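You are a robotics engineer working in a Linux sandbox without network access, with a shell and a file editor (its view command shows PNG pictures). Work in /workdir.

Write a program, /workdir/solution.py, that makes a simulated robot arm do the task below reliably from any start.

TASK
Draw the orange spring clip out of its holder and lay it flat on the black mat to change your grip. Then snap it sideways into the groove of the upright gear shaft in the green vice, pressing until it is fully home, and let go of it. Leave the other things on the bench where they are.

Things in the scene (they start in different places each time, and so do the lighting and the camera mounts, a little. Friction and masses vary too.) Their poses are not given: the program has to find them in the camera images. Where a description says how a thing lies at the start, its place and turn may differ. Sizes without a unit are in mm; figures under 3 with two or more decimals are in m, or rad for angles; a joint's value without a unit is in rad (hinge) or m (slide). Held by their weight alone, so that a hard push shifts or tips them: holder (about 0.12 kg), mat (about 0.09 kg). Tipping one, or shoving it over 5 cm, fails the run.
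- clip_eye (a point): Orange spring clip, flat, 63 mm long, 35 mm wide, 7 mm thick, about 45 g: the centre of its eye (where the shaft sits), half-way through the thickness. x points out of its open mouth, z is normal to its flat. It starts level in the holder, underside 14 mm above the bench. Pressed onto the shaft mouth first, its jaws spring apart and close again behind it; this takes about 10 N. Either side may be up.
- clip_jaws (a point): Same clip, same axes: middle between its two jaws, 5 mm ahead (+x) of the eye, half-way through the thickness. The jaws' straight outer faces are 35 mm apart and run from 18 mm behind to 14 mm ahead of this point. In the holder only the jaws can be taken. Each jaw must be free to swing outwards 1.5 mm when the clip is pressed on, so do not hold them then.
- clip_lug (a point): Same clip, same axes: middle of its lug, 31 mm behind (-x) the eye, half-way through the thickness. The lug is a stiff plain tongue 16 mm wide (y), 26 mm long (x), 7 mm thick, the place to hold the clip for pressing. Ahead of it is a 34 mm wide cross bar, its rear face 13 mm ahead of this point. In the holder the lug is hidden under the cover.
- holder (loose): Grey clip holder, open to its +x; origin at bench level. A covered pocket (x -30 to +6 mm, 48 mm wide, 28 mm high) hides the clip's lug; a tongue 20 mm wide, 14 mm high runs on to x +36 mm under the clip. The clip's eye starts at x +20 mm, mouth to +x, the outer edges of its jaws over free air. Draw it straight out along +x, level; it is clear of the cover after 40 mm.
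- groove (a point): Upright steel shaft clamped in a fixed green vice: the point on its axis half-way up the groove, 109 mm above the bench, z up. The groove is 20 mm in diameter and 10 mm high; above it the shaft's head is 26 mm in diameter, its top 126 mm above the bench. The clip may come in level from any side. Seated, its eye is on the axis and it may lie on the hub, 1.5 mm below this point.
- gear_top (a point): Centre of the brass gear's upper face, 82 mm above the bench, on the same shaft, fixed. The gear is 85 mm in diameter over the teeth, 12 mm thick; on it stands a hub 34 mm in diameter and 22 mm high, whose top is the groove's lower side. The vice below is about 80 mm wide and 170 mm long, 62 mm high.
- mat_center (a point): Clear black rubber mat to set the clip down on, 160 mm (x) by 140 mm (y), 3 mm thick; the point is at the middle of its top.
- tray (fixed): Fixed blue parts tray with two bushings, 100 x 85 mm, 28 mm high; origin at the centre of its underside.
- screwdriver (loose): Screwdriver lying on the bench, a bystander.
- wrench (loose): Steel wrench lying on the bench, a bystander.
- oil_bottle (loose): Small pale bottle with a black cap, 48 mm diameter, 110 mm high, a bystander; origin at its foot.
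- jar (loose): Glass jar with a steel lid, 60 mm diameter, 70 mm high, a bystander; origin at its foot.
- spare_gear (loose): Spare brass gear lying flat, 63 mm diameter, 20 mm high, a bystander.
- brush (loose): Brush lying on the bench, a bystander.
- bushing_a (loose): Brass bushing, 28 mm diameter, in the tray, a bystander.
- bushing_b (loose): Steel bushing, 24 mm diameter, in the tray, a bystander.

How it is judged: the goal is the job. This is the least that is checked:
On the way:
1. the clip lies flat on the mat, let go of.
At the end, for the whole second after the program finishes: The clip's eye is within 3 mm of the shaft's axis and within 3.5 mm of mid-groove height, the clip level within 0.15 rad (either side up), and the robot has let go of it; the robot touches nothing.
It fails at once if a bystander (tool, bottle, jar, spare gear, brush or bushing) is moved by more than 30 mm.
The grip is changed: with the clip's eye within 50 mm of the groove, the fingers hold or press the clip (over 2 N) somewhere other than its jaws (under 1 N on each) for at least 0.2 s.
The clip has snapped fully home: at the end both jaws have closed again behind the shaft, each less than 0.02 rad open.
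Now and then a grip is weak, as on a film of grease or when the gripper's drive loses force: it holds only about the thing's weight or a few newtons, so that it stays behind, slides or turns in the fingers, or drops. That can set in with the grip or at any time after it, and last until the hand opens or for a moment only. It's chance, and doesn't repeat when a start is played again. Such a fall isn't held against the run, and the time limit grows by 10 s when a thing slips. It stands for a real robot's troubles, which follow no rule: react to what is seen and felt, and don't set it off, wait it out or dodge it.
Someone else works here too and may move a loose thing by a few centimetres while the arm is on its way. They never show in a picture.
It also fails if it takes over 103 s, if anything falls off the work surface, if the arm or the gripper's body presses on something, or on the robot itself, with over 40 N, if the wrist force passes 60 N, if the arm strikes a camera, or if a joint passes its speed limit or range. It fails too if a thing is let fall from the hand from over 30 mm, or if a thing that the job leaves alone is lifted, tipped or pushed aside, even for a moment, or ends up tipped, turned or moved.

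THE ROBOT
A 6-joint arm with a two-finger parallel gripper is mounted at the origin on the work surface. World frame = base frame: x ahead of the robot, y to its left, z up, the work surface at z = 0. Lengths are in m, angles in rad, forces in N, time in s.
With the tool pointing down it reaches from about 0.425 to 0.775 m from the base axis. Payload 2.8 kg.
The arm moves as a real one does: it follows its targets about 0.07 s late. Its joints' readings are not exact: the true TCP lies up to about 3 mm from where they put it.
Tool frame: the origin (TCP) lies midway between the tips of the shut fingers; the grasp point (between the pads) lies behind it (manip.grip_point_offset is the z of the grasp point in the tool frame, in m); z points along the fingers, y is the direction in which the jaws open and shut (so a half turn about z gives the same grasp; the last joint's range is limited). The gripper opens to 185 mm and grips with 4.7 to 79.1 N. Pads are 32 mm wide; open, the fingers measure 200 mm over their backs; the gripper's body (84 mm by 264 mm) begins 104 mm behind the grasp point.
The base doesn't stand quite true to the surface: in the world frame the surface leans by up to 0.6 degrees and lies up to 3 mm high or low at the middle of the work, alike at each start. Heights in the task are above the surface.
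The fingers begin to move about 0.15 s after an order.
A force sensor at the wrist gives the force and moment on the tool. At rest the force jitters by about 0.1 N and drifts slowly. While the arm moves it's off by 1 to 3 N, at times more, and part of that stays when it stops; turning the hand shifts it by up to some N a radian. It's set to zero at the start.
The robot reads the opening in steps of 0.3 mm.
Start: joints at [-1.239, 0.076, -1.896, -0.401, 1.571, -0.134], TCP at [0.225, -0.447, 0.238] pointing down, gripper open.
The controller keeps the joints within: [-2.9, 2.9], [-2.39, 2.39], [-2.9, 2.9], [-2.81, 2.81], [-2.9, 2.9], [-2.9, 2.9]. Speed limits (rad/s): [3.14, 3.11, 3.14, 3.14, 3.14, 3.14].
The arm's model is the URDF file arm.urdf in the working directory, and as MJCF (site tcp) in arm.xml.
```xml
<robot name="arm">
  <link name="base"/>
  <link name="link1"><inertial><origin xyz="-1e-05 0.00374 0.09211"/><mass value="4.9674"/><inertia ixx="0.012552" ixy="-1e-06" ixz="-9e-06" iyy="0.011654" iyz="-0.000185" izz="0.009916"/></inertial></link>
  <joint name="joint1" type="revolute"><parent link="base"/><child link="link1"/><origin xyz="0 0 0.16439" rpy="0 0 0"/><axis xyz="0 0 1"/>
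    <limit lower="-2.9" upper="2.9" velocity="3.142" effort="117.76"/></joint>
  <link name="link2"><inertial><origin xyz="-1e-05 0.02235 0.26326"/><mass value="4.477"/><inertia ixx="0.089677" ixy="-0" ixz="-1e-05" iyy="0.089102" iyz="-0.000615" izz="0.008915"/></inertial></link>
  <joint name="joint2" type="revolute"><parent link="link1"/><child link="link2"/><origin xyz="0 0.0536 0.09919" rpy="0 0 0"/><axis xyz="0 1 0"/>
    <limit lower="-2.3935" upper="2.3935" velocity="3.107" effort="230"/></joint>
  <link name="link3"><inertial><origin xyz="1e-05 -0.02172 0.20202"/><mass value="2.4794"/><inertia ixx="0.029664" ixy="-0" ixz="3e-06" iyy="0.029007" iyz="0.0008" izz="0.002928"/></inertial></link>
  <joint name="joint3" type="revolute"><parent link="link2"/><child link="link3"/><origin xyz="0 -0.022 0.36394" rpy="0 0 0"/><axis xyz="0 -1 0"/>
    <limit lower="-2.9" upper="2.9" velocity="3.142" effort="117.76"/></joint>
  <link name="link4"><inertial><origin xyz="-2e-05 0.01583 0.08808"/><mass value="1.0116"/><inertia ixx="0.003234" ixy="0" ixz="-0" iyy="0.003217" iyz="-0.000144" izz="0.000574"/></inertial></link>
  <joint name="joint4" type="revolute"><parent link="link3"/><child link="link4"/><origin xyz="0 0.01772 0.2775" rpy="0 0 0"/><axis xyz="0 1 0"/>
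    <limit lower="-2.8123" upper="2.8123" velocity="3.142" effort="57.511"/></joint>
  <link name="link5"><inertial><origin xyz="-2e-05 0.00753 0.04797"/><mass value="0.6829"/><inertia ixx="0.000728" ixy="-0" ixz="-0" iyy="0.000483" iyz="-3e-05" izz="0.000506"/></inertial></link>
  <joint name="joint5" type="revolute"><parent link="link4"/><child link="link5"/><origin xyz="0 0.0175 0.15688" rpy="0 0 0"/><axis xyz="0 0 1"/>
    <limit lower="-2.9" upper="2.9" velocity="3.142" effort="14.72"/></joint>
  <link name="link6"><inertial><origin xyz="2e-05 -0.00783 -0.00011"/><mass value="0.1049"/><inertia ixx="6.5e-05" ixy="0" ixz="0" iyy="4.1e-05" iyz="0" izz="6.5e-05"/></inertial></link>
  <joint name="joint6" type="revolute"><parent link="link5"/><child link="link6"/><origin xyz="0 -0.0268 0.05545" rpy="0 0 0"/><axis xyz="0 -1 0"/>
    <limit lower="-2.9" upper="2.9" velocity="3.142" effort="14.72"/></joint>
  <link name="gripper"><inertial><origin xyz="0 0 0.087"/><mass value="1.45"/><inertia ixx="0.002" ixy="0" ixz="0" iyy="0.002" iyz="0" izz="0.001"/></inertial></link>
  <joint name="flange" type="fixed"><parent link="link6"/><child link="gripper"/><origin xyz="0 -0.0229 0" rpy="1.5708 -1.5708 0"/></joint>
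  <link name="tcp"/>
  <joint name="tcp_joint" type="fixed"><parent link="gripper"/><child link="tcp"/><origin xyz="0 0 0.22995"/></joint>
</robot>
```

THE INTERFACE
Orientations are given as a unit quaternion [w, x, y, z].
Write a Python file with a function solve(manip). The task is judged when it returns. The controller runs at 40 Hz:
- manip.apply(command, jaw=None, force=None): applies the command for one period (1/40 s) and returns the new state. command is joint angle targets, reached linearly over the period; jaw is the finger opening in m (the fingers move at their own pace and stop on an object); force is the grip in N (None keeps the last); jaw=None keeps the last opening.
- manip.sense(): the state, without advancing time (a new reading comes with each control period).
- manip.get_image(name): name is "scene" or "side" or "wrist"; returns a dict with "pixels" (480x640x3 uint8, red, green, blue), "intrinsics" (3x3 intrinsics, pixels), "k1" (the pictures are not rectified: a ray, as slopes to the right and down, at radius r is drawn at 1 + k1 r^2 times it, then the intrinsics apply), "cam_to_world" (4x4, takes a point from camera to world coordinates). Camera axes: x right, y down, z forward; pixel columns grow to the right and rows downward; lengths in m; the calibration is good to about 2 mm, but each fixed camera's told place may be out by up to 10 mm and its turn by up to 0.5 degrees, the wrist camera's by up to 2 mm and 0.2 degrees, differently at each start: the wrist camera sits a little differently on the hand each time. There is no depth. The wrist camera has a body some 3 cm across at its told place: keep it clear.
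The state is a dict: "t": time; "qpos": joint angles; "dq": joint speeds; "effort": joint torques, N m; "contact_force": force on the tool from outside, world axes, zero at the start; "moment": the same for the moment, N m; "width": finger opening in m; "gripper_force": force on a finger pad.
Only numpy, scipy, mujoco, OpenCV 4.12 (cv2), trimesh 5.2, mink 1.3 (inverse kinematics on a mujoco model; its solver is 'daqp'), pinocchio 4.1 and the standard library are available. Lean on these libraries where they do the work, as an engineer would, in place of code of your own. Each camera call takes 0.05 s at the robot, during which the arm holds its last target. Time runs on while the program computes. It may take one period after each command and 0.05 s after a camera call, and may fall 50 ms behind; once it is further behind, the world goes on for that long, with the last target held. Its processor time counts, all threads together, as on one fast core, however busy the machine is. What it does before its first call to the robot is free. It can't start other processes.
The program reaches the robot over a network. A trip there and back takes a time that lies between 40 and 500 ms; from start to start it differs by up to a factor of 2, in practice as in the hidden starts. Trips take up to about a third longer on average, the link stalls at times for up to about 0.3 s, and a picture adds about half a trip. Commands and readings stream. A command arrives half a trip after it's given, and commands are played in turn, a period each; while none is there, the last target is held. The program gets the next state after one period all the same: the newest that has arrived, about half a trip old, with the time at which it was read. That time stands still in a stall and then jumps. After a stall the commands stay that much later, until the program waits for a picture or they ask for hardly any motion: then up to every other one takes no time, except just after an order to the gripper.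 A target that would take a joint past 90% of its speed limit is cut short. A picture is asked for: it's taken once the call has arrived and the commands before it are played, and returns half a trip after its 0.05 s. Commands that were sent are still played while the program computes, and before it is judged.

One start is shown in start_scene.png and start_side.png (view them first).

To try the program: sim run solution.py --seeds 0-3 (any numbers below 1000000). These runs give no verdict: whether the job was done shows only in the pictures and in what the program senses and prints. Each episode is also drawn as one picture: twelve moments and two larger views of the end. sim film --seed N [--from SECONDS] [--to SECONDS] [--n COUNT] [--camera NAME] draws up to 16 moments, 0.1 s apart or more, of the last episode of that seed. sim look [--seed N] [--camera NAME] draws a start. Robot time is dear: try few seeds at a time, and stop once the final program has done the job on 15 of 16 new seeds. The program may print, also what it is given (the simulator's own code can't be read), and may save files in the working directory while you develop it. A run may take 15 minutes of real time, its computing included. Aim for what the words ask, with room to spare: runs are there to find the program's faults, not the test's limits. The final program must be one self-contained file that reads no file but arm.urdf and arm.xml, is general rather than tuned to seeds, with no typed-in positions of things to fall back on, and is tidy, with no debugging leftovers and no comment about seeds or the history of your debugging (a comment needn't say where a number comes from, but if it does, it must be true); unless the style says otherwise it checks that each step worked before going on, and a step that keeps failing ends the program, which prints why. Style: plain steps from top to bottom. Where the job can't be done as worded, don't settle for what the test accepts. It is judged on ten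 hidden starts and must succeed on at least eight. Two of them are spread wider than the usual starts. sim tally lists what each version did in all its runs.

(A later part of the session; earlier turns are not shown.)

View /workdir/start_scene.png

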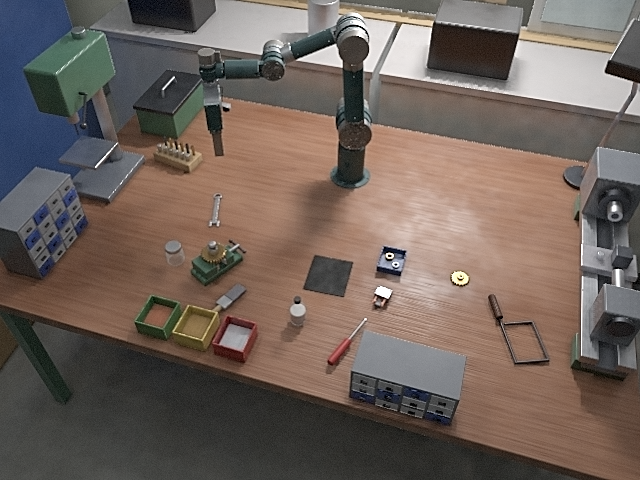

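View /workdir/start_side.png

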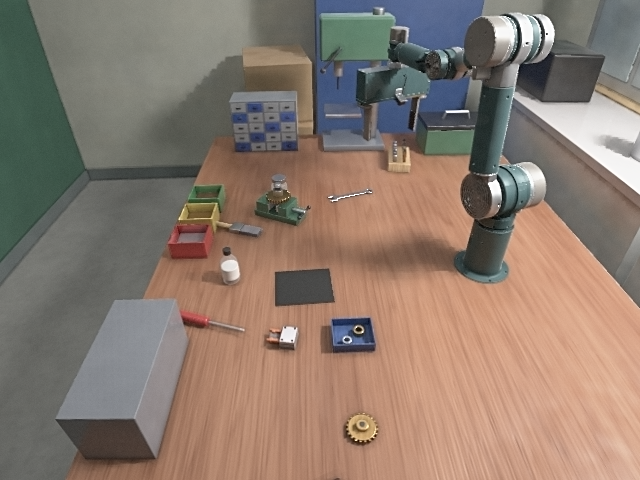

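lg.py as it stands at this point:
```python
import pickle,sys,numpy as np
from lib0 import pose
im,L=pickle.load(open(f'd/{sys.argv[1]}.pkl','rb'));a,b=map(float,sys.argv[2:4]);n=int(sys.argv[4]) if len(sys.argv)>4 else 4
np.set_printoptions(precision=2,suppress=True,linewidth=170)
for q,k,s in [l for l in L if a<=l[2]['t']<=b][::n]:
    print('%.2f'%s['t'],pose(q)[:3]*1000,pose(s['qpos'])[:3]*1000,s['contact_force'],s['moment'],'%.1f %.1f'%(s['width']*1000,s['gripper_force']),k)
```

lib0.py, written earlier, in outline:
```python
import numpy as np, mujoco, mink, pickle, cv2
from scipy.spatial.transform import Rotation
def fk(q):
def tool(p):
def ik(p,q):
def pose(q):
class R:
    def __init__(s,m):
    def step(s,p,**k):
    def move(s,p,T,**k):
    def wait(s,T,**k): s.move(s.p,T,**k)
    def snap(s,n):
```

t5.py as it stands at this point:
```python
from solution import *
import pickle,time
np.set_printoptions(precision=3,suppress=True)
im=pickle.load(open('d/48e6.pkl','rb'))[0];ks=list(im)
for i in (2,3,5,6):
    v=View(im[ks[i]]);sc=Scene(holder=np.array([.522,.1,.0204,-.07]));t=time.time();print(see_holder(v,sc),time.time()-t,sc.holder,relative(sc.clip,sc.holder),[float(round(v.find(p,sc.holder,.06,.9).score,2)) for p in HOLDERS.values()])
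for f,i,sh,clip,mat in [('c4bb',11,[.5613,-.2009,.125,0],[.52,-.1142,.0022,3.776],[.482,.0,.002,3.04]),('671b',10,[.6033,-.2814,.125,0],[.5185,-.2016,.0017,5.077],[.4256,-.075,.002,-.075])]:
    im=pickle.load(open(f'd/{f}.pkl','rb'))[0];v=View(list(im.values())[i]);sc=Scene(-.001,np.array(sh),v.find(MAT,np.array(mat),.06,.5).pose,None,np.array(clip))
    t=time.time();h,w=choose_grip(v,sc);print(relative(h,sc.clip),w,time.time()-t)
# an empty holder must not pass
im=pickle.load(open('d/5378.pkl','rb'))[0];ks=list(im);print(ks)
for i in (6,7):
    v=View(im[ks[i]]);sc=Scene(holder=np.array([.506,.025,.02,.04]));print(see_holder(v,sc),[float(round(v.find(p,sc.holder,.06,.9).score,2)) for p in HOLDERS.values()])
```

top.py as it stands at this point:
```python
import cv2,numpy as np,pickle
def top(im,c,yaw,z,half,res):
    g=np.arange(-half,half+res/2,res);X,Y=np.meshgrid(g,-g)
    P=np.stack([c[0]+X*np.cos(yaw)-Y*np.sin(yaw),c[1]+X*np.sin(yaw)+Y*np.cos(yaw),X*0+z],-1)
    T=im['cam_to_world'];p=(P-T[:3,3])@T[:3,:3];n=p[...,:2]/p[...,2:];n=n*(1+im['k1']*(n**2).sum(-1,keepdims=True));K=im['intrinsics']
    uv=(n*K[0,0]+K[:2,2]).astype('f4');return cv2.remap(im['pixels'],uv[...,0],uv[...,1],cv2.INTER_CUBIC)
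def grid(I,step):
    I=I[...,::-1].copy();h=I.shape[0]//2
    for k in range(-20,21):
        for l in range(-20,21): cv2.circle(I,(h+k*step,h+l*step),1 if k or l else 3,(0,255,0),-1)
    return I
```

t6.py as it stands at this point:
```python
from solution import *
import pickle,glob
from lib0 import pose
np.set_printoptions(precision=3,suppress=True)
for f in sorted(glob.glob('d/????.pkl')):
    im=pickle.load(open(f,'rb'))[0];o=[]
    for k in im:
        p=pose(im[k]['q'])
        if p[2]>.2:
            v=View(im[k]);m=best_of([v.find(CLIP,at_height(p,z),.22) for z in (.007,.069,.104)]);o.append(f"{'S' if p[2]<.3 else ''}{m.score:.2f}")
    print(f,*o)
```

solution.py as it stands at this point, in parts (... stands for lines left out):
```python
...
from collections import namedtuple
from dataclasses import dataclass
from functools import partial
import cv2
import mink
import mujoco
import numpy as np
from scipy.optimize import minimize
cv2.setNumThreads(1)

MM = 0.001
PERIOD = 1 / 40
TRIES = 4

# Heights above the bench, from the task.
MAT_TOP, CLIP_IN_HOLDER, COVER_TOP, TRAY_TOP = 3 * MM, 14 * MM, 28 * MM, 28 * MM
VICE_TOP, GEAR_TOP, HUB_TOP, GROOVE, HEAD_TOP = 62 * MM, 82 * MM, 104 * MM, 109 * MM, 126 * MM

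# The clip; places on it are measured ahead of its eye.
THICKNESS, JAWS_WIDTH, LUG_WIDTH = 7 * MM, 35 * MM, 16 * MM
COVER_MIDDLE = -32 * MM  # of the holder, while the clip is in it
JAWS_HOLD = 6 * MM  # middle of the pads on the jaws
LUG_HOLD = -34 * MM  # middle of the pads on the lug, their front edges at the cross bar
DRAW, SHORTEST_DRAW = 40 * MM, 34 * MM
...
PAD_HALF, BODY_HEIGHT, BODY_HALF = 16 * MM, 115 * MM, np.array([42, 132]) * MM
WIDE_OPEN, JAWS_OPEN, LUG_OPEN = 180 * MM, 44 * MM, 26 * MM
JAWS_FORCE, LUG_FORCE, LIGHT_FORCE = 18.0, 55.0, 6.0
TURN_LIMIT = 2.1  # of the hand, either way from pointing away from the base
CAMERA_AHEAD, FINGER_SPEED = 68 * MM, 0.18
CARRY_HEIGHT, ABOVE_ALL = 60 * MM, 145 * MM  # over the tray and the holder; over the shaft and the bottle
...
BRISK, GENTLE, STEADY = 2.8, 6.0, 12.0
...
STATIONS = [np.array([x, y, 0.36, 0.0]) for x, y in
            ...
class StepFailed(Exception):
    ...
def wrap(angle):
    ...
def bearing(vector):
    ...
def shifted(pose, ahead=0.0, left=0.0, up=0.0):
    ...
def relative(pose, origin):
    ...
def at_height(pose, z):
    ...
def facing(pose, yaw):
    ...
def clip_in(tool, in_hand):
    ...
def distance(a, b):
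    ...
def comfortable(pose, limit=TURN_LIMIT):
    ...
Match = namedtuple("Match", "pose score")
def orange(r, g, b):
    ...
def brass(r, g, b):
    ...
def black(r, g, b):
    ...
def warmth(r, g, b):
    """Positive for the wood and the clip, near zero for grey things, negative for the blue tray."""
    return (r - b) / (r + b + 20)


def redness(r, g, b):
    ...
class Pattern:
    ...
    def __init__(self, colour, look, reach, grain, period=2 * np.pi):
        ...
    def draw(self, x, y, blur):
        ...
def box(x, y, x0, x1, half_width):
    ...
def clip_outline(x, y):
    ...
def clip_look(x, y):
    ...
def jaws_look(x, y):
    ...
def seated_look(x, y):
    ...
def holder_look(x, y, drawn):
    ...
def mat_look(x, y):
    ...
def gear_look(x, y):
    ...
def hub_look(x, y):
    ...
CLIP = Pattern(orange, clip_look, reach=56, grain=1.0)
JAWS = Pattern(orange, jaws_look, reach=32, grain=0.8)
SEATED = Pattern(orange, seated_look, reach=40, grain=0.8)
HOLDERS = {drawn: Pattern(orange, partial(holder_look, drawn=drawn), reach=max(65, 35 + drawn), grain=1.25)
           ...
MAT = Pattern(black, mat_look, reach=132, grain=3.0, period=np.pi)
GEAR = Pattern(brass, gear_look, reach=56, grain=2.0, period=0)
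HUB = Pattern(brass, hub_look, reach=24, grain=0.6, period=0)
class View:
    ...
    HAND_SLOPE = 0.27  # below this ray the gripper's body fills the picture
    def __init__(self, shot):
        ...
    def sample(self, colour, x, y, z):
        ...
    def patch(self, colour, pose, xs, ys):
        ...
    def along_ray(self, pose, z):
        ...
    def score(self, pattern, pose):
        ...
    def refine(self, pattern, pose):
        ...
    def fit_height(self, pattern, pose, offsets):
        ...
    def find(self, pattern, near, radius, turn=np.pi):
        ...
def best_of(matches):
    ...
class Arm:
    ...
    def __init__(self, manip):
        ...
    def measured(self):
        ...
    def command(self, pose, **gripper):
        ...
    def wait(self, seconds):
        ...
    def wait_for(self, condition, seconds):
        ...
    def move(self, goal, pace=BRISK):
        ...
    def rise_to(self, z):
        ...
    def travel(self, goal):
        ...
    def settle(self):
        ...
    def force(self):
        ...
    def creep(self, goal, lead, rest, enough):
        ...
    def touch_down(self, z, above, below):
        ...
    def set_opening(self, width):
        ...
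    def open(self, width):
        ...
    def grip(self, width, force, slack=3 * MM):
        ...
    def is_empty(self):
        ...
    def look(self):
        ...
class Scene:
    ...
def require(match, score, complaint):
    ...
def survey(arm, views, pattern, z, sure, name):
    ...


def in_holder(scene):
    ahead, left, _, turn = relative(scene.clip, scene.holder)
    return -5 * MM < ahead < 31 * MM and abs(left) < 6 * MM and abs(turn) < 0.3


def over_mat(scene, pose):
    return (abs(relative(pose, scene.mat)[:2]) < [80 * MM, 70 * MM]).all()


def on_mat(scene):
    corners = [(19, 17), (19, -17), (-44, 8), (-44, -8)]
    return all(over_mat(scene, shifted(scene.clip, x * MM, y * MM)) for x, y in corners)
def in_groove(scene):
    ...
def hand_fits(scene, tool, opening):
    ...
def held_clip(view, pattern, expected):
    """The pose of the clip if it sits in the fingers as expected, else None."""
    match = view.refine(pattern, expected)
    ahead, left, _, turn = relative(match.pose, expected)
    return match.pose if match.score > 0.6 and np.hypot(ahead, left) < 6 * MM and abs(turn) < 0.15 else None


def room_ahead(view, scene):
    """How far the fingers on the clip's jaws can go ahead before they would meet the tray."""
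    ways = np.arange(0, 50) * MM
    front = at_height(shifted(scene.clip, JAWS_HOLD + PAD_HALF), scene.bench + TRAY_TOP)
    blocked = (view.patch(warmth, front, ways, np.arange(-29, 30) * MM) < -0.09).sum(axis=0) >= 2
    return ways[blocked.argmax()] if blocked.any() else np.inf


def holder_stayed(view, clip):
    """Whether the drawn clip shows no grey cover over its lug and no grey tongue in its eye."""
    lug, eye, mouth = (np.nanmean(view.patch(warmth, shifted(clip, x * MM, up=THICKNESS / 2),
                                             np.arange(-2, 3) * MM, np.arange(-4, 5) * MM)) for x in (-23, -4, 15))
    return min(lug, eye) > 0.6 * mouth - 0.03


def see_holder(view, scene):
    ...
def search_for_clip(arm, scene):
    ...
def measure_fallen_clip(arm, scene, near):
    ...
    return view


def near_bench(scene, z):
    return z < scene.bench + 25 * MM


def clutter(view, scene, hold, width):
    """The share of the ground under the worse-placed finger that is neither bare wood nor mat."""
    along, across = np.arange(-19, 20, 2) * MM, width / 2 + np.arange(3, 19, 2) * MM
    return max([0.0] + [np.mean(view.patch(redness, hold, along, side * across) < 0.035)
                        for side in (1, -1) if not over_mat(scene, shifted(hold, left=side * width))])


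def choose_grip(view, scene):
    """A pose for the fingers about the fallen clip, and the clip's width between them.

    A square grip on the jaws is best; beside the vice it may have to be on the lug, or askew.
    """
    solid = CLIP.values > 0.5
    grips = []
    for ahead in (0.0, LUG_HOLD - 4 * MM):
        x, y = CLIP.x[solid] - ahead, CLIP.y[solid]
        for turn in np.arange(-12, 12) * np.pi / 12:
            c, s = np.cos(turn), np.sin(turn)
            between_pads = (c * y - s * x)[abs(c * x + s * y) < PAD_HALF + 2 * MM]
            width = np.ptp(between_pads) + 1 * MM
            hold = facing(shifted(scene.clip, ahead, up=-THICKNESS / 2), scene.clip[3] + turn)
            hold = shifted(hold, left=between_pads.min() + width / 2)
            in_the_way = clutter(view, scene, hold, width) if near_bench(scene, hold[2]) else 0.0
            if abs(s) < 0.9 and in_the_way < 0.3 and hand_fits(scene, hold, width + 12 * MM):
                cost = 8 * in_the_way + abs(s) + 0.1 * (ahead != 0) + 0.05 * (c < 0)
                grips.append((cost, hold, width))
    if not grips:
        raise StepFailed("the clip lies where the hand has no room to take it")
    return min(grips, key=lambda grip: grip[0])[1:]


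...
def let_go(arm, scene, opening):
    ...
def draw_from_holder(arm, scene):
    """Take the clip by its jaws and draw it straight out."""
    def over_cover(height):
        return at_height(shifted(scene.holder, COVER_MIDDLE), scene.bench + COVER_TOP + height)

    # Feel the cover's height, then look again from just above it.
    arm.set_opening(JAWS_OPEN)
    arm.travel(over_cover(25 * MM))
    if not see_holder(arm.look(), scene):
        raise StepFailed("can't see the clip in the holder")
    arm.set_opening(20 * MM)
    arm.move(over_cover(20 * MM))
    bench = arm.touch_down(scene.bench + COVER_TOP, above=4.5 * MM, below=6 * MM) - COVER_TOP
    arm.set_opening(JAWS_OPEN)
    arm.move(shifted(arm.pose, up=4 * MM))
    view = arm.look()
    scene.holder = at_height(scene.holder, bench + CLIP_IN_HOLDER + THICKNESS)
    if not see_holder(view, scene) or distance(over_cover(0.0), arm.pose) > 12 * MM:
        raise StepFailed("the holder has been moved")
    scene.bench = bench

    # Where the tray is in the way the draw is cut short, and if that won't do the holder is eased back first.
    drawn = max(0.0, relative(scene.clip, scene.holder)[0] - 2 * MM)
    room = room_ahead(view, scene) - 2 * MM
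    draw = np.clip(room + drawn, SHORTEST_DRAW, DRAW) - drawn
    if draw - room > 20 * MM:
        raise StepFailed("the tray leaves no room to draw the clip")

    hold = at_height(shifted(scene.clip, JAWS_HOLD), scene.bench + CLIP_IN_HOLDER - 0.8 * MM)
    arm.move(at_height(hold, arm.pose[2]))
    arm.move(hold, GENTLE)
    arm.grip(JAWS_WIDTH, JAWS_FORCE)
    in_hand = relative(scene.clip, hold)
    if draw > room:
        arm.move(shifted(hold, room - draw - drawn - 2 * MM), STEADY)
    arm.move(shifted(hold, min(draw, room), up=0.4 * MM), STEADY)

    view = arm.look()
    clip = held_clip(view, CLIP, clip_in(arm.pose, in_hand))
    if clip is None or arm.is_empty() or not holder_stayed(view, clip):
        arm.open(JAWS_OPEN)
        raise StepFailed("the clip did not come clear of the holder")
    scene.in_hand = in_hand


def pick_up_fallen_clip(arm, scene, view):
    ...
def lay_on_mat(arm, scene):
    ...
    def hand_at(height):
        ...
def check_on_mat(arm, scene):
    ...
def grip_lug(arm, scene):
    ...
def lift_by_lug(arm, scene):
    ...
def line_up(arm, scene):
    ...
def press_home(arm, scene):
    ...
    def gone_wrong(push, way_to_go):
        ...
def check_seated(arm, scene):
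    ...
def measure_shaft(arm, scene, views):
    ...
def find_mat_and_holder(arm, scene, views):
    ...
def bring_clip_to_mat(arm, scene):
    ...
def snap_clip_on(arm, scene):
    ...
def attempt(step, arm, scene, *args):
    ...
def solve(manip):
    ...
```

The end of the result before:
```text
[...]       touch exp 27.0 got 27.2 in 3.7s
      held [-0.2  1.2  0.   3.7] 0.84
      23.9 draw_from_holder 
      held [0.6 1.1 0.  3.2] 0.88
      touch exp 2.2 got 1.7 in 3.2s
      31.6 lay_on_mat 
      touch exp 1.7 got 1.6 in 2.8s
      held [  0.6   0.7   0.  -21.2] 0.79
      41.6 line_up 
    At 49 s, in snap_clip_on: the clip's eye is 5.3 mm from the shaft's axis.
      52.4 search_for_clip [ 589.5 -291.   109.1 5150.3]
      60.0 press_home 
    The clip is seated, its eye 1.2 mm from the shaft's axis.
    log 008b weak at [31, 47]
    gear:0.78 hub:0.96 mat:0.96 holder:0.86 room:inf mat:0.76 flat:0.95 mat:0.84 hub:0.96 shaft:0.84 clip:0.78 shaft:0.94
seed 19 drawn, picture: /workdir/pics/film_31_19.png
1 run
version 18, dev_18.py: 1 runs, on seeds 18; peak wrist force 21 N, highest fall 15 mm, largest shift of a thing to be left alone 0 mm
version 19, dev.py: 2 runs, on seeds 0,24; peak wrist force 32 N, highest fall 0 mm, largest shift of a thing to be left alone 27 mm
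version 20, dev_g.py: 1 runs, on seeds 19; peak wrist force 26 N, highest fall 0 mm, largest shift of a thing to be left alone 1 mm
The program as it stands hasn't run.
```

```bash
cd /workdir; python - <<'E'
import pickle,cv2,numpy as np
I=[]
for f in ['cfbd','8d70']:
    o=pickle.load(open(f'd/{f}.pkl','rb'))[0];ks=list(o)
    I+=[cv2.putText(o[ks[i]]['pixels'][:400,:,::-1].copy(),f+' '+ks[i],(5,395),0,.7,(255,255,255),2) for i in range(2,8)]
cv2.imwrite('m.png',np.vstack([np.hstack(I[i:i+3]) for i in range(0,12,3)]))
E
python lg.py 8d70 19 28 6
```

View /workdir/m.png

```text
19.17 [603.99 246.12  36.94] [603.55 246.14  36.76] [ 0.32 -0.67  0.08] [ 0.02 -0.02  0.02] 44.0 0.0 {}
19.32 [610.47 246.7   36.94] [603.78 246.2   36.95] [ 0.25 -0.73 -0.04] [ 0.01 -0.01  0.01] 44.0 0.0 {}
19.48 [627.91 248.26  36.94] [603.88 246.23  37.04] [ 0.16 -0.59 -0.1 ] [ 0.02 -0.01  0.01] 44.0 0.0 {}
19.62 [640.99 249.43  36.94] [604.58 246.44  37.66] [-0.15 -0.77 -0.69] [-0.01  0.07  0.01] 44.0 0.0 {}
19.77 [642.53 249.56  36.91] [614.73 248.93  40.02] [-0.41 -1.53  0.44] [0.03 0.06 0.01] 44.0 0.0 {}
19.92 [642.53 249.56  35.32] [633.14 250.97  40.07] [-0.03 -0.82  1.03] [ 0.02 -0.07  0.02] 44.0 0.0 {}
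20.06 [642.53 249.56  30.54] [643.16 251.67  39.78] [ 1.54 -0.64  0.03] [ 0.03 -0.1   0.01] 44.0 0.0 {}
20.21 [642.53 249.56  23.82] [643.33 250.91  38.9 ] [ 0.16 -0.48  0.13] [ 0.01 -0.    0.01] 44.0 0.0 {}
20.37 [642.53 249.56  17.78] [642.85 250.16  35.96] [-0.21 -0.86 -0.22] [0.01 0.03 0.02] 44.0 0.0 {}
20.52 [642.53 249.56  14.6 ] [643.5  249.99  30.32] [ 0.07 -0.72  0.28] [ 0.01 -0.02  0.01] 44.0 0.0 {}
20.65 [642.53 249.56  14.14] [642.65 249.62  22.97] [-0.12 -0.81  0.21] [ 0.01 -0.01  0.02] 44.0 0.0 {}
20.82 [642.53 249.56  14.14] [642.32 249.49  16.2 ] [ 0.61 -0.68 -0.34] [ 0.01 -0.02  0.02] 44.0 0.0 {}
20.97 [642.53 249.56  14.14] [642.37 249.51  13.95] [ 0.27 -1.01  0.08] [ 0.01 -0.01  0.03] 44.0 0.0 {}
21.12 [642.53 249.56  14.14] [642.53 249.54  13.98] [ 0.29 -0.72  0.  ] [ 0.01 -0.01  0.02] 44.0 0.0 {}
21.12 [642.53 249.56  14.14] [642.53 249.54  13.98] [ 0.29 -0.72  0.  ] [ 0.01 -0.01  0.02] 44.0 0.0 {}
21.42 [642.53 249.56  14.14] [642.53 249.55  14.  ] [ 0.27 -0.77  0.03] [ 0.02 -0.01  0.02] 44.0 0.0 {}
21.56 [642.53 249.56  14.14] [642.53 249.54  13.99] [ 0.28 -0.68  0.05] [ 0.01 -0.01  0.02] 44.0 0.0 {}
21.70 [642.53 249.56  14.14] [642.52 249.55  13.99] [ 0.29 -0.75  0.  ] [ 0.01 -0.01  0.03] 40.9 0.0 {}
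21.86 [642.53 249.56  14.14] [642.53 249.55  13.99] [ 0.11 -0.67  0.1 ] [ 0.02 -0.01  0.02] 34.4 18.0 {}
22.00 [642.53 249.56  14.14] [642.53 249.55  13.99] [ 0.3  -0.7   0.06] [ 0.02 -0.01  0.02] 34.4 18.0 {}
22.17 [642.66 249.58  14.14] [642.54 249.55  14.  ] [ 0.3  -0.64  0.1 ] [0.03 0.   0.03] 34.4 18.0 {}
22.32 [643.31 249.64  14.15] [642.49 249.53  13.96] [ 0.23 -0.73  1.6 ] [-0.01  0.02  0.02] 34.4 18.0 {}
22.46 [644.71 249.78  14.16] [642.49 249.53  13.97] [ 0.26 -0.73  1.71] [-0.01  0.02  0.02] 34.4 18.0 {}
22.62 [646.98 250.01  14.19] [642.49 249.54  13.96] [ 0.18 -0.78  1.69] [-0.01  0.02  0.03] 34.4 18.0 {}
22.76 [650.09 250.33  14.22] [642.49 249.55  13.97] [-0.29 -0.79  1.65] [-0.05  0.12  0.02] 34.4 18.0 {}
22.92 [653.91 250.71  14.26] [644.49 249.74  14.01] [ 0.11 -0.83  0.16] [0.01 0.05 0.02] 34.4 18.0 {}
23.07 [658.23 251.15  14.3 ] [647.72 249.97  14.04] [ 0.06 -0.36 -0.08] [0.01 0.05 0.01] 34.4 18.0 {}
23.22 [662.81 251.61  14.35] [651.04 250.33  14.06] [ 0.21 -0.2   0.28] [0.01 0.02 0.01] 34.4 18.0 {}
23.34 [667.37 252.07  14.39] [654.4  250.71  14.12] [-0.2  -0.41 -0.36] [ 0.02 -0.    0.02] 34.4 18.0 {}
23.50 [671.63 252.5   14.43] [659.05 251.22  14.17] [-0.69 -0.44 -0.83] [0.03 0.06 0.01] 34.4 18.1 {}
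23.67 [675.34 252.87  14.47] [663.93 251.72  14.24] [ 0.3  -0.82 -0.42] [0.02 0.05 0.01] 34.4 18.1 {}
23.80 [678.32 253.17  14.5 ] [667.99 252.13  14.34] [-0.06 -0.41 -0.86] [0.03 0.02 0.01] 34.4 18.1 {}
23.97 [680.44 253.39  14.52] [672.66 252.59  14.39] [ 0.02 -0.52 -0.61] [0.03 0.02 0.01] 34.4 18.1 {}
24.11 [681.71 253.51  14.53] [676.03 252.94  14.46] [-0.67 -0.42 -0.76] [0.03 0.02 0.  ] 34.4 18.1 {}
24.27 [682.24 253.57  14.54] [678.98 253.23  14.49] [ 0.34 -0.17 -1.01] [0.02 0.01 0.01] 34.4 18.1 {}
24.42 [682.33 253.58  14.54] [680.88 253.43  14.54] [-0.05 -0.74 -0.49] [0.02 0.01 0.01] 34.4 18.1 {}
25.12 [682.33 253.58  14.59] [682.32 253.59  14.56] [ 0.04 -0.33 -0.8 ] [0.03 0.02 0.01] 34.4 18.1 {}
25.26 [682.33 253.58  16.63] [682.31 253.59  14.55] [ 0.02 -0.35 -0.84] [0.03 0.02 0.01] 34.4 18.1 {}
25.41 [682.33 253.58  20.82] [682.32 253.59  14.55] [ 0.09 -0.28 -0.82] [ 0.03  0.02 -0.  ] 34.4 18.1 {}
25.57 [682.33 253.58  23.38] [682.04 253.51  14.32] [ 0.31 -0.73 -0.29] [ 0.02 -0.04  0.01] 34.4 18.0 {}
25.71 [682.33 253.58  24.31] [681.14 253.27  14.48] [ 0.21 -0.43 -0.87] [ 0.02 -0.03  0.01] 34.4 18.0 {}
25.86 [682.33 253.58  36.01] [681.66 253.41  19.82] [ 0.25 -0.26  0.  ] [ 0.01 -0.03  0.01] 34.4 18.0 {}
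26.02 [682.33 253.58  53.91] [682.42 253.62  23.42] [ 0.   -0.23 -0.1 ] [ 0.02 -0.03  0.01] 34.4 18.0 {}
26.15 [682.33 253.58  60.91] [681.55 253.37  24.17] [-0.33 -0.62 -1.84] [ 0.02 -0.02  0.02] 34.4 18.0 {}
26.32 [681.93 252.84  60.94] [681.54 253.39  40.09] [-1.23 -2.24 -1.17] [ 0.01 -0.03  0.01] 34.4 18.0 {}
26.45 [678.56 246.66  60.94] [683.56 253.93  58.73] [ 0.5  -0.68 -0.09] [ 0.02 -0.04  0.02] 34.4 18.0 {}
26.62 [670.25 231.37  60.94] [683.41 253.88  63.68] [-0.07 -0.25 -0.88] [0.01 0.01 0.01] 34.4 18.0 {}
26.77 [656.56 206.21  60.94] [682.46 252.02  62.45] [ 1.31  0.21 -0.79] [ 0.07 -0.06  0.02] 34.4 18.0 {}
26.91 [638.31 172.67  60.94] [676.79 243.76  59.99] [ 0.58 -0.84 -0.61] [ 0.02 -0.02  0.02] 34.4 18.0 {}
27.05 [617.15 133.77  60.94] [669.24 229.22  60.45] [ 0.28  0.59 -0.66] [ 0.09 -0.09  0.02] 34.4 18.0 {}
27.22 [595.22  93.48  60.94] [653.04 199.42  60.57] [ 0.33  0.76 -0.4 ] [ 0.07 -0.06  0.02] 34.4 18.0 {}
27.37 [574.81  55.96  60.94] [633.98 164.18  60.74] [-0.88 -0.83 -0.05] [ 0.04 -0.04  0.01] 34.4 18.0 {}
27.48 [557.93  24.94  60.94] [617.29 133.44  60.82] [-1.8   0.7  -0.47] [ 0.01 -0.03  0.  ] 34.4 18.0 {}
27.66 [546.     3.    60.94] [591.68  86.37  60.85] [ 0.25  0.45 -0.95] [-0.03 -0.   -0.01] 34.4 18.0 {}
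27.82 [539.45  -9.03  60.94] [570.59  47.7   60.82] [-0.84 -0.8  -0.33] [-0.06  0.02 -0.01] 34.4 18.0 {}
27.96 [537.38 -12.83  60.94] [555.38  19.83  60.78] [-1.45 -1.65 -1.52] [-0.08  0.03 -0.  ] 34.4 18.0 {}
```

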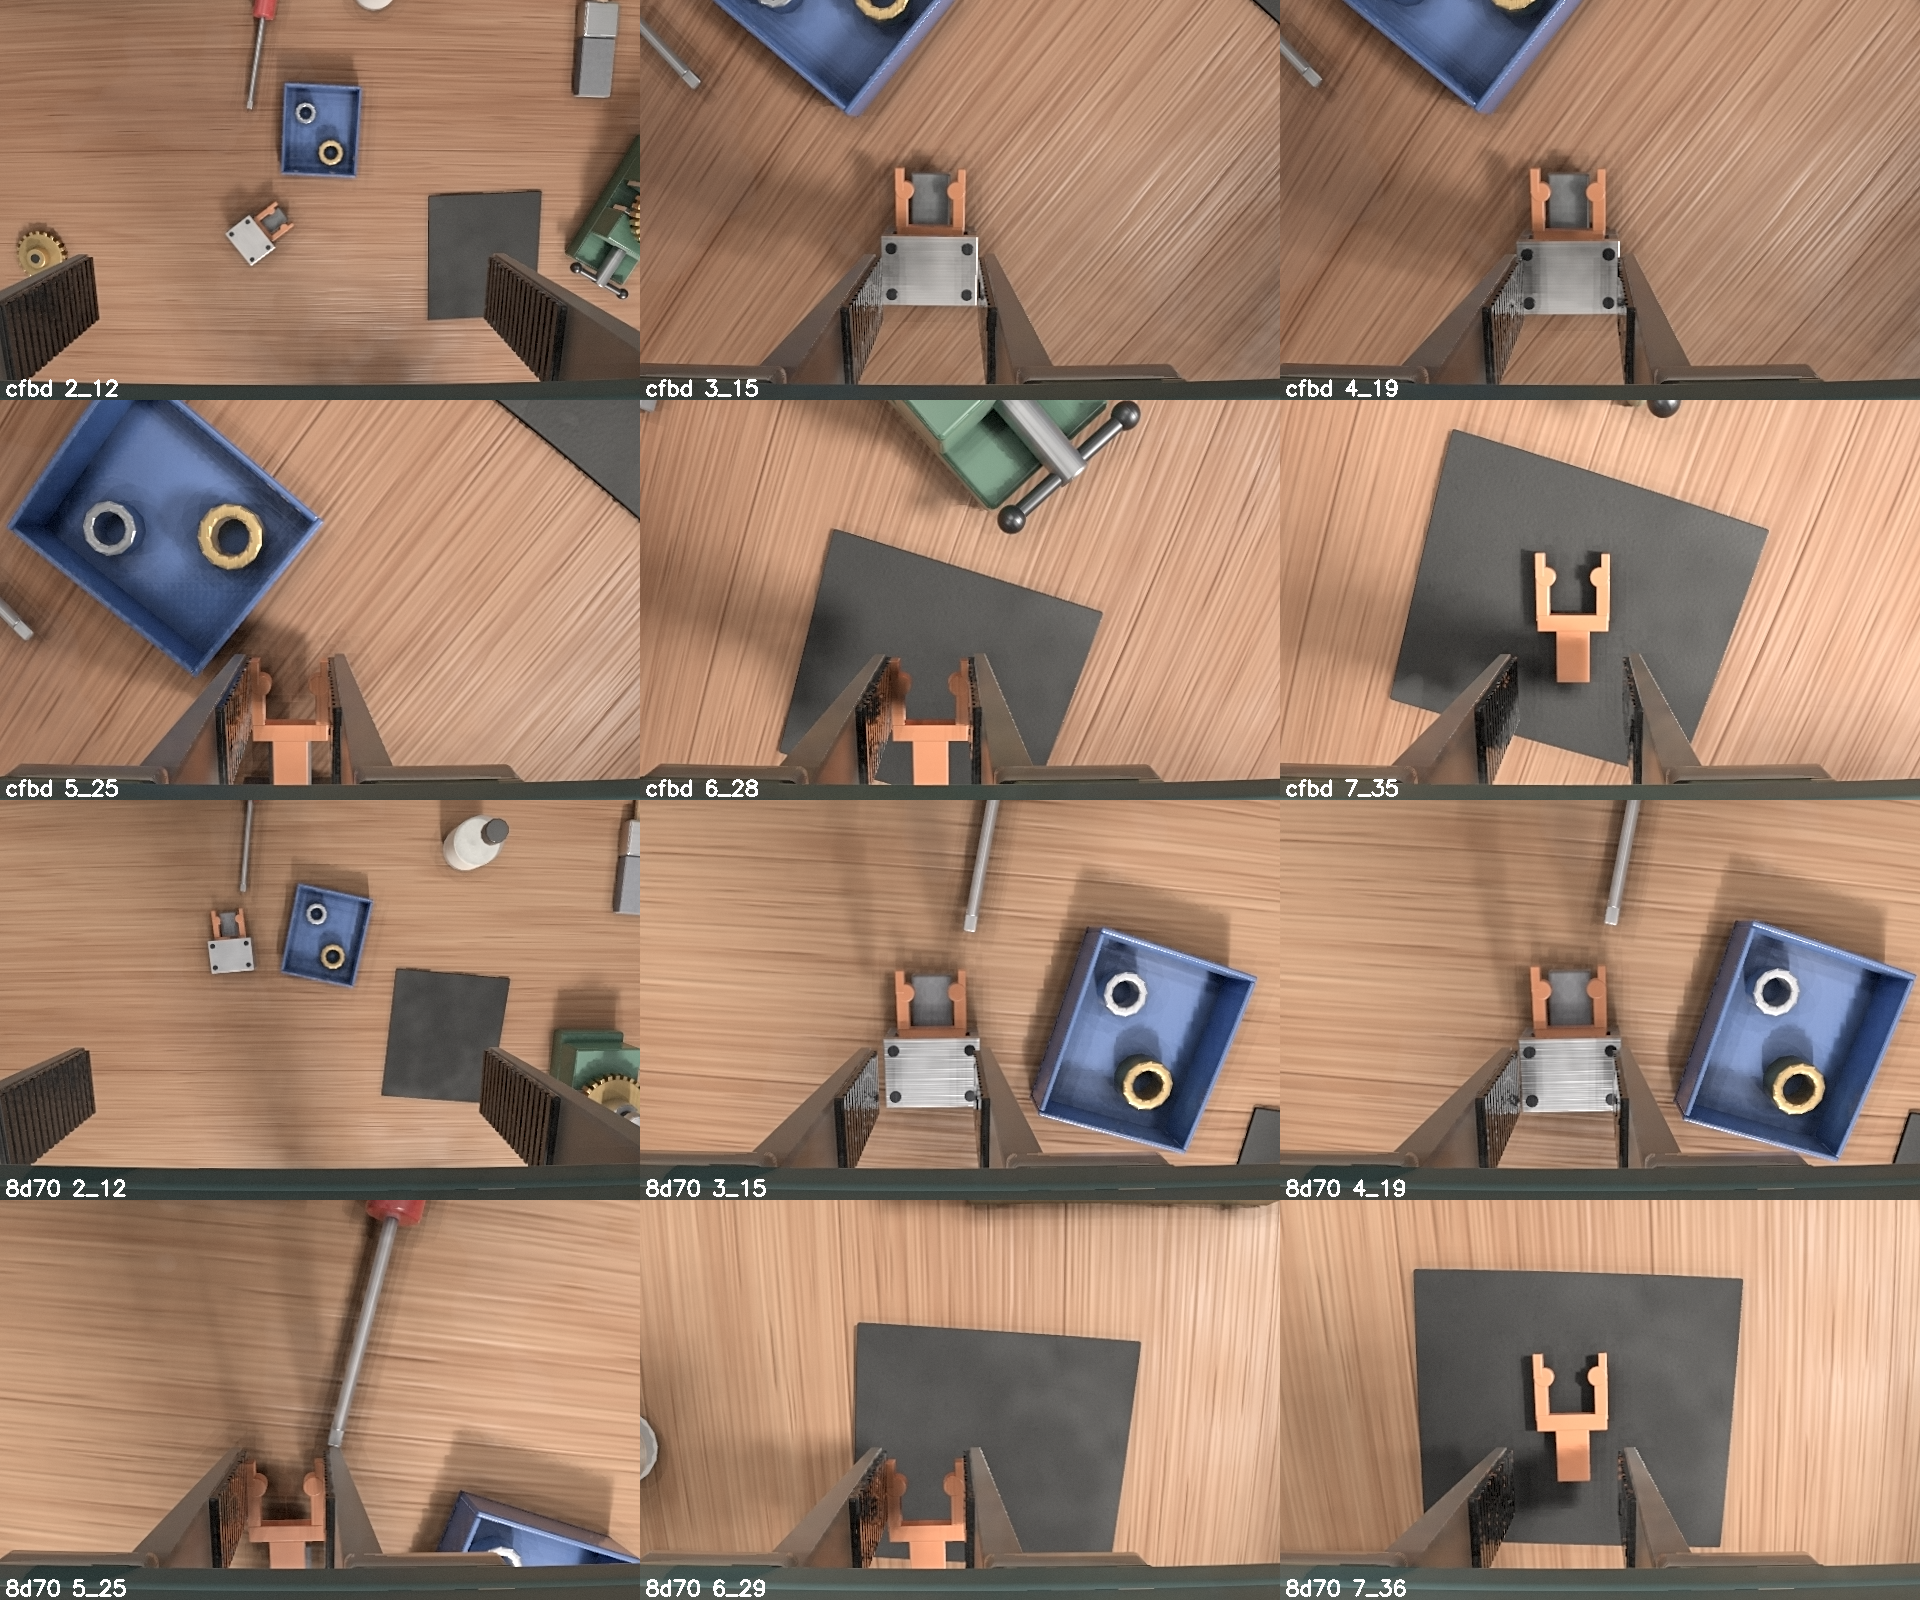

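```bash
cd /workdir; python - <<'E'
s=open('solution.py').read()
def rep(a,b):
    global s
    assert s.count(a)==1,a
    s=s.replace(a,b)
def between(a,b,new):
    global s
    i=s.index(a);j=s.index(b,i);s=s[:i]+new+s[j:]
between("def room_ahead","def holder_stayed",'''def obstacles(view, scene, pose, xs, ys):
    """Where, on a millimetre grid in the frame of pose, something other than the bench or the mat is seen."""
    red, yellow, dark = (view.patch(colour, pose, xs * MM, ys * MM) for colour in (redness, brass, black))
    found = (red < 0.045) | (yellow > 0.135)
    for row, column in np.argwhere(found & (dark > -40)):
        found[row, column] = not over_mat(scene, shifted(pose, xs[column] * MM, ys[row] * MM), margin=40 * MM)
    return cv2.morphologyEx(found.astype(np.uint8), cv2.MORPH_OPEN, np.ones((3, 3), np.uint8)) > 0


def room_ahead(view, scene):
    """How far the fingers on the clip's jaws can go ahead before they would meet something."""
    ways = np.arange(2, 50)
    front = at_height(shifted(scene.clip, JAWS_HOLD + PAD_HALF), scene.bench + 22 * MM)
    blocked = obstacles(view, scene, front, ways, np.arange(-29, 30)).any(axis=0)
    return ways[blocked.argmax()] * MM if blocked.any() else np.inf


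''')
rep('''def over_mat(scene, pose):
    return (abs(relative(pose, scene.mat)[:2]) < [80 * MM, 70 * MM]).all()''','''def over_mat(scene, pose, margin=0.0):
    return (abs(relative(pose, scene.mat)[:2]) - margin < [80 * MM, 70 * MM]).all()''')
between("def clutter(","def choose_grip",'''def clutter(view, scene, hold, width):
    """The share of the ground under the worse-placed finger that something else takes up."""
    along, across = np.arange(-19, 20), width / 2 / MM + np.arange(3, 19)
    return max(obstacles(view, scene, hold, along, side * across).mean() for side in (1, -1))


''')
rep('''    for row, column in np.argwhere(found & (dark > -40)):
        found[row, column] = not over_mat(scene, shifted(pose, xs[column] * MM, ys[row] * MM), margin=40 * MM)
''','''    if over_mat(scene, pose, margin=80 * MM):
        found &= dark < -38
''')
rep("MAT_TOP, CLIP_IN_HOLDER, COVER_TOP, TRAY_TOP = 3 * MM, 14 * MM, 28 * MM, 28 * MM","MAT_TOP, CLIP_IN_HOLDER, COVER_TOP = 3 * MM, 14 * MM, 28 * MM")
rep("Positive for the wood and the clip, near zero for grey things, negative for the blue tray.","Positive for the wood and the clip, near zero for grey things.")
rep("# Where the tray is in the way the draw","# Where something is in the way the draw")
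rep("room = room_ahead(view, scene) - 2 * MM","room = room_ahead(view, scene) - 3 * MM")
rep('''    if draw - room > 20 * MM:
        raise StepFailed("the tray leaves no room to draw the clip")''','''    if draw - room > 30 * MM:
        raise StepFailed("there is no room to draw the clip")''')
open('solution.py','w').write(s)
E
cat > t7.py <<'E'
from solution import *
import pickle,glob
from lib0 import pose
np.set_printoptions(precision=3,suppress=True);T=[]
for f in sorted(glob.glob('d/????.pkl')):
    im=pickle.load(open(f,'rb'))[0];vs=list(im.values())
    mat=best_of([View(i).find(MAT,np.array([.56,View(i).origin[1],.002,0]),.3) for i in vs[:3] if pose(i['q'])[2]>.3]).pose
    for k in list(im)[:6]:
        p=pose(im[k]['q']);v=View(im[k])
        if .03<p[2]<.04:
            sc=Scene(p[2]-.036,None,mat,shifted(at_height(p,p[2]-.015),.032))
            if not see_holder(v,sc):continue
            front=at_height(shifted(sc.clip,.022),sc.bench+.022);g=(np.arange(2,50)*MM,np.arange(-29,30)*MM)
            r=v.patch(redness,front,*g);y=v.patch(brass,front,*g);k3=np.ones((3,3))
            print(f,room_ahead(v,sc),'red',cv2.dilate(r,k3).min().round(3),'yellow',cv2.erode(y,k3).max().round(3),'dark',v.patch(black,front,*g).max().round(),over_mat(sc,front,.08))
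E
python t7.py; python t5.py | sed -n 5,6p
```

```text
d/008b.pkl inf red 0.11 yellow 0.081 dark -76.0 True
d/0779.pkl inf red 0.123 yellow 0.073 dark -80.0 True
d/0978.pkl 0.032 red -0.078 yellow 0.085 dark -47.0 False
d/14be.pkl inf red 0.107 yellow 0.082 dark -65.0 False
d/2b47.pkl inf red 0.082 yellow 0.096 dark -46.0 False
d/3dc2.pkl inf red 0.122 yellow 0.074 dark -80.0 True
d/3ddd.pkl inf red 0.123 yellow 0.074 dark -80.0 True
d/48e6.pkl inf red 0.114 yellow 0.084 dark -77.0 False
d/5378.pkl inf red 0.117 yellow 0.095 dark -76.0 False
d/5a6e.pkl inf red 0.095 yellow 0.08 dark -53.0 False
d/61bb.pkl inf red 0.104 yellow 0.078 dark -60.0 False
d/671b.pkl inf red 0.113 yellow 0.092 dark -67.0 False
d/6f3d.pkl inf red 0.104 yellow 0.077 dark -71.0 False
d/8436.pkl inf red 0.106 yellow 0.075 dark -68.0 False
d/8c85.pkl inf red 0.06 yellow 0.096 dark -45.0 False
d/8d70.pkl 0.017 red 0.011 yellow 0.094 dark -50.0 False
d/8f13.pkl inf red 0.104 yellow 0.08 dark -60.0 False
d/92ae.pkl inf red 0.106 yellow 0.097 dark -46.0 False
d/9d74.pkl inf red 0.104 yellow 0.08 dark -60.0 False
d/9fdd.pkl inf red 0.115 yellow 0.083 dark -77.0 False
d/b2d4.pkl inf red 0.112 yellow 0.088 dark -75.0 False
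d/c48b.pkl inf red 0.112 yellow 0.094 dark -71.0 False
d/c4bb.pkl inf red 0.103 yellow 0.077 dark -70.0 False
d/cfbd.pkl 0.032 red -0.078 yellow 0.087 dark -47.0 False
d/d5ce.pkl inf red 0.112 yellow 0.08 dark -60.0 False
d/df1b.pkl inf red 0.101 yellow 0.079 dark -52.0 False
d/e88e.pkl inf red 0.107 yellow 0.086 dark -64.0 False
d/f493.pkl inf red 0.111 yellow 0.084 dark -49.0 False
d/f916.pkl inf red 0.1 yellow 0.076 dark -63.0 True
[-0.008  0.004 -0.004  1.047] 0.06755960043841963 0.03124070167541504
[-0.     0.    -0.004  0.   ] 0.035 0.031662940979003906
```

```bash
cd /workdir; cat > t8.py <<'E'
from solution import *
import pickle
from top import top
np.set_printoptions(precision=3,suppress=True);I=[]
for f,i,mat in [('c4bb',11,[.482,0,.002,3.04]),('6f3d',10,[.482,0,.002,3.04]),('671b',10,[.4256,-.075,.002,-.075]),('e88e',7,[.49,.08,.002,0])]:
    im=list(pickle.load(open(f'd/{f}.pkl','rb'))[0].values())[i];v=View(im)
    c=v.find(CLIP,np.array([*v.origin[:2],.003,0]),.08).pose;sc=Scene(-.001,None,v.find(MAT,np.array(mat),.06,.5).pose,None,c)
    g=np.arange(-80,81);o=obstacles(v,sc,c,g,g)[::-1];a=top(im,c,c[3],c[2],.08,.001)[...,::-1].copy();b=a.copy();b[o]=(255,0,255)
    d=v.patch(black,sc.mat,np.arange(-60,60)*MM,np.arange(-50,50)*MM);print(f,np.nanpercentile(d,[5,50,95]))
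    I.append(np.vstack([a,b]))
cv2.imwrite('m.png',cv2.resize(np.hstack(I),None,fx=2.6,fy=2.6))
E
python t8.py; grep -n -A10 "^def obstacles" solution.py
```

View /workdir/m.png

```text
c4bb [-53.846 -34.336 -30.846]
6f3d [-38.044 -32.849 -29.738]
671b [-54.14  -23.455 -21.809]
e88e [-28.962 -25.612 -17.258]
491:def obstacles(view, scene, pose, xs, ys):
492-    """Where, on a millimetre grid in the frame of pose, something other than the bench or the mat is seen."""
493-    red, yellow, dark = (view.patch(colour, pose, xs * MM, ys * MM) for colour in (redness, brass, black))
494-    found = (red < 0.045) | (yellow > 0.135)
495-    if over_mat(scene, pose, margin=80 * MM):
496-        found &= dark < -38
497-    return cv2.morphologyEx(found.astype(np.uint8), cv2.MORPH_OPEN, np.ones((3, 3), np.uint8)) > 0
498-
499-
500-def room_ahead(view, scene):
501-    """How far the fingers on the clip's jaws can go ahead before they would meet something."""
```

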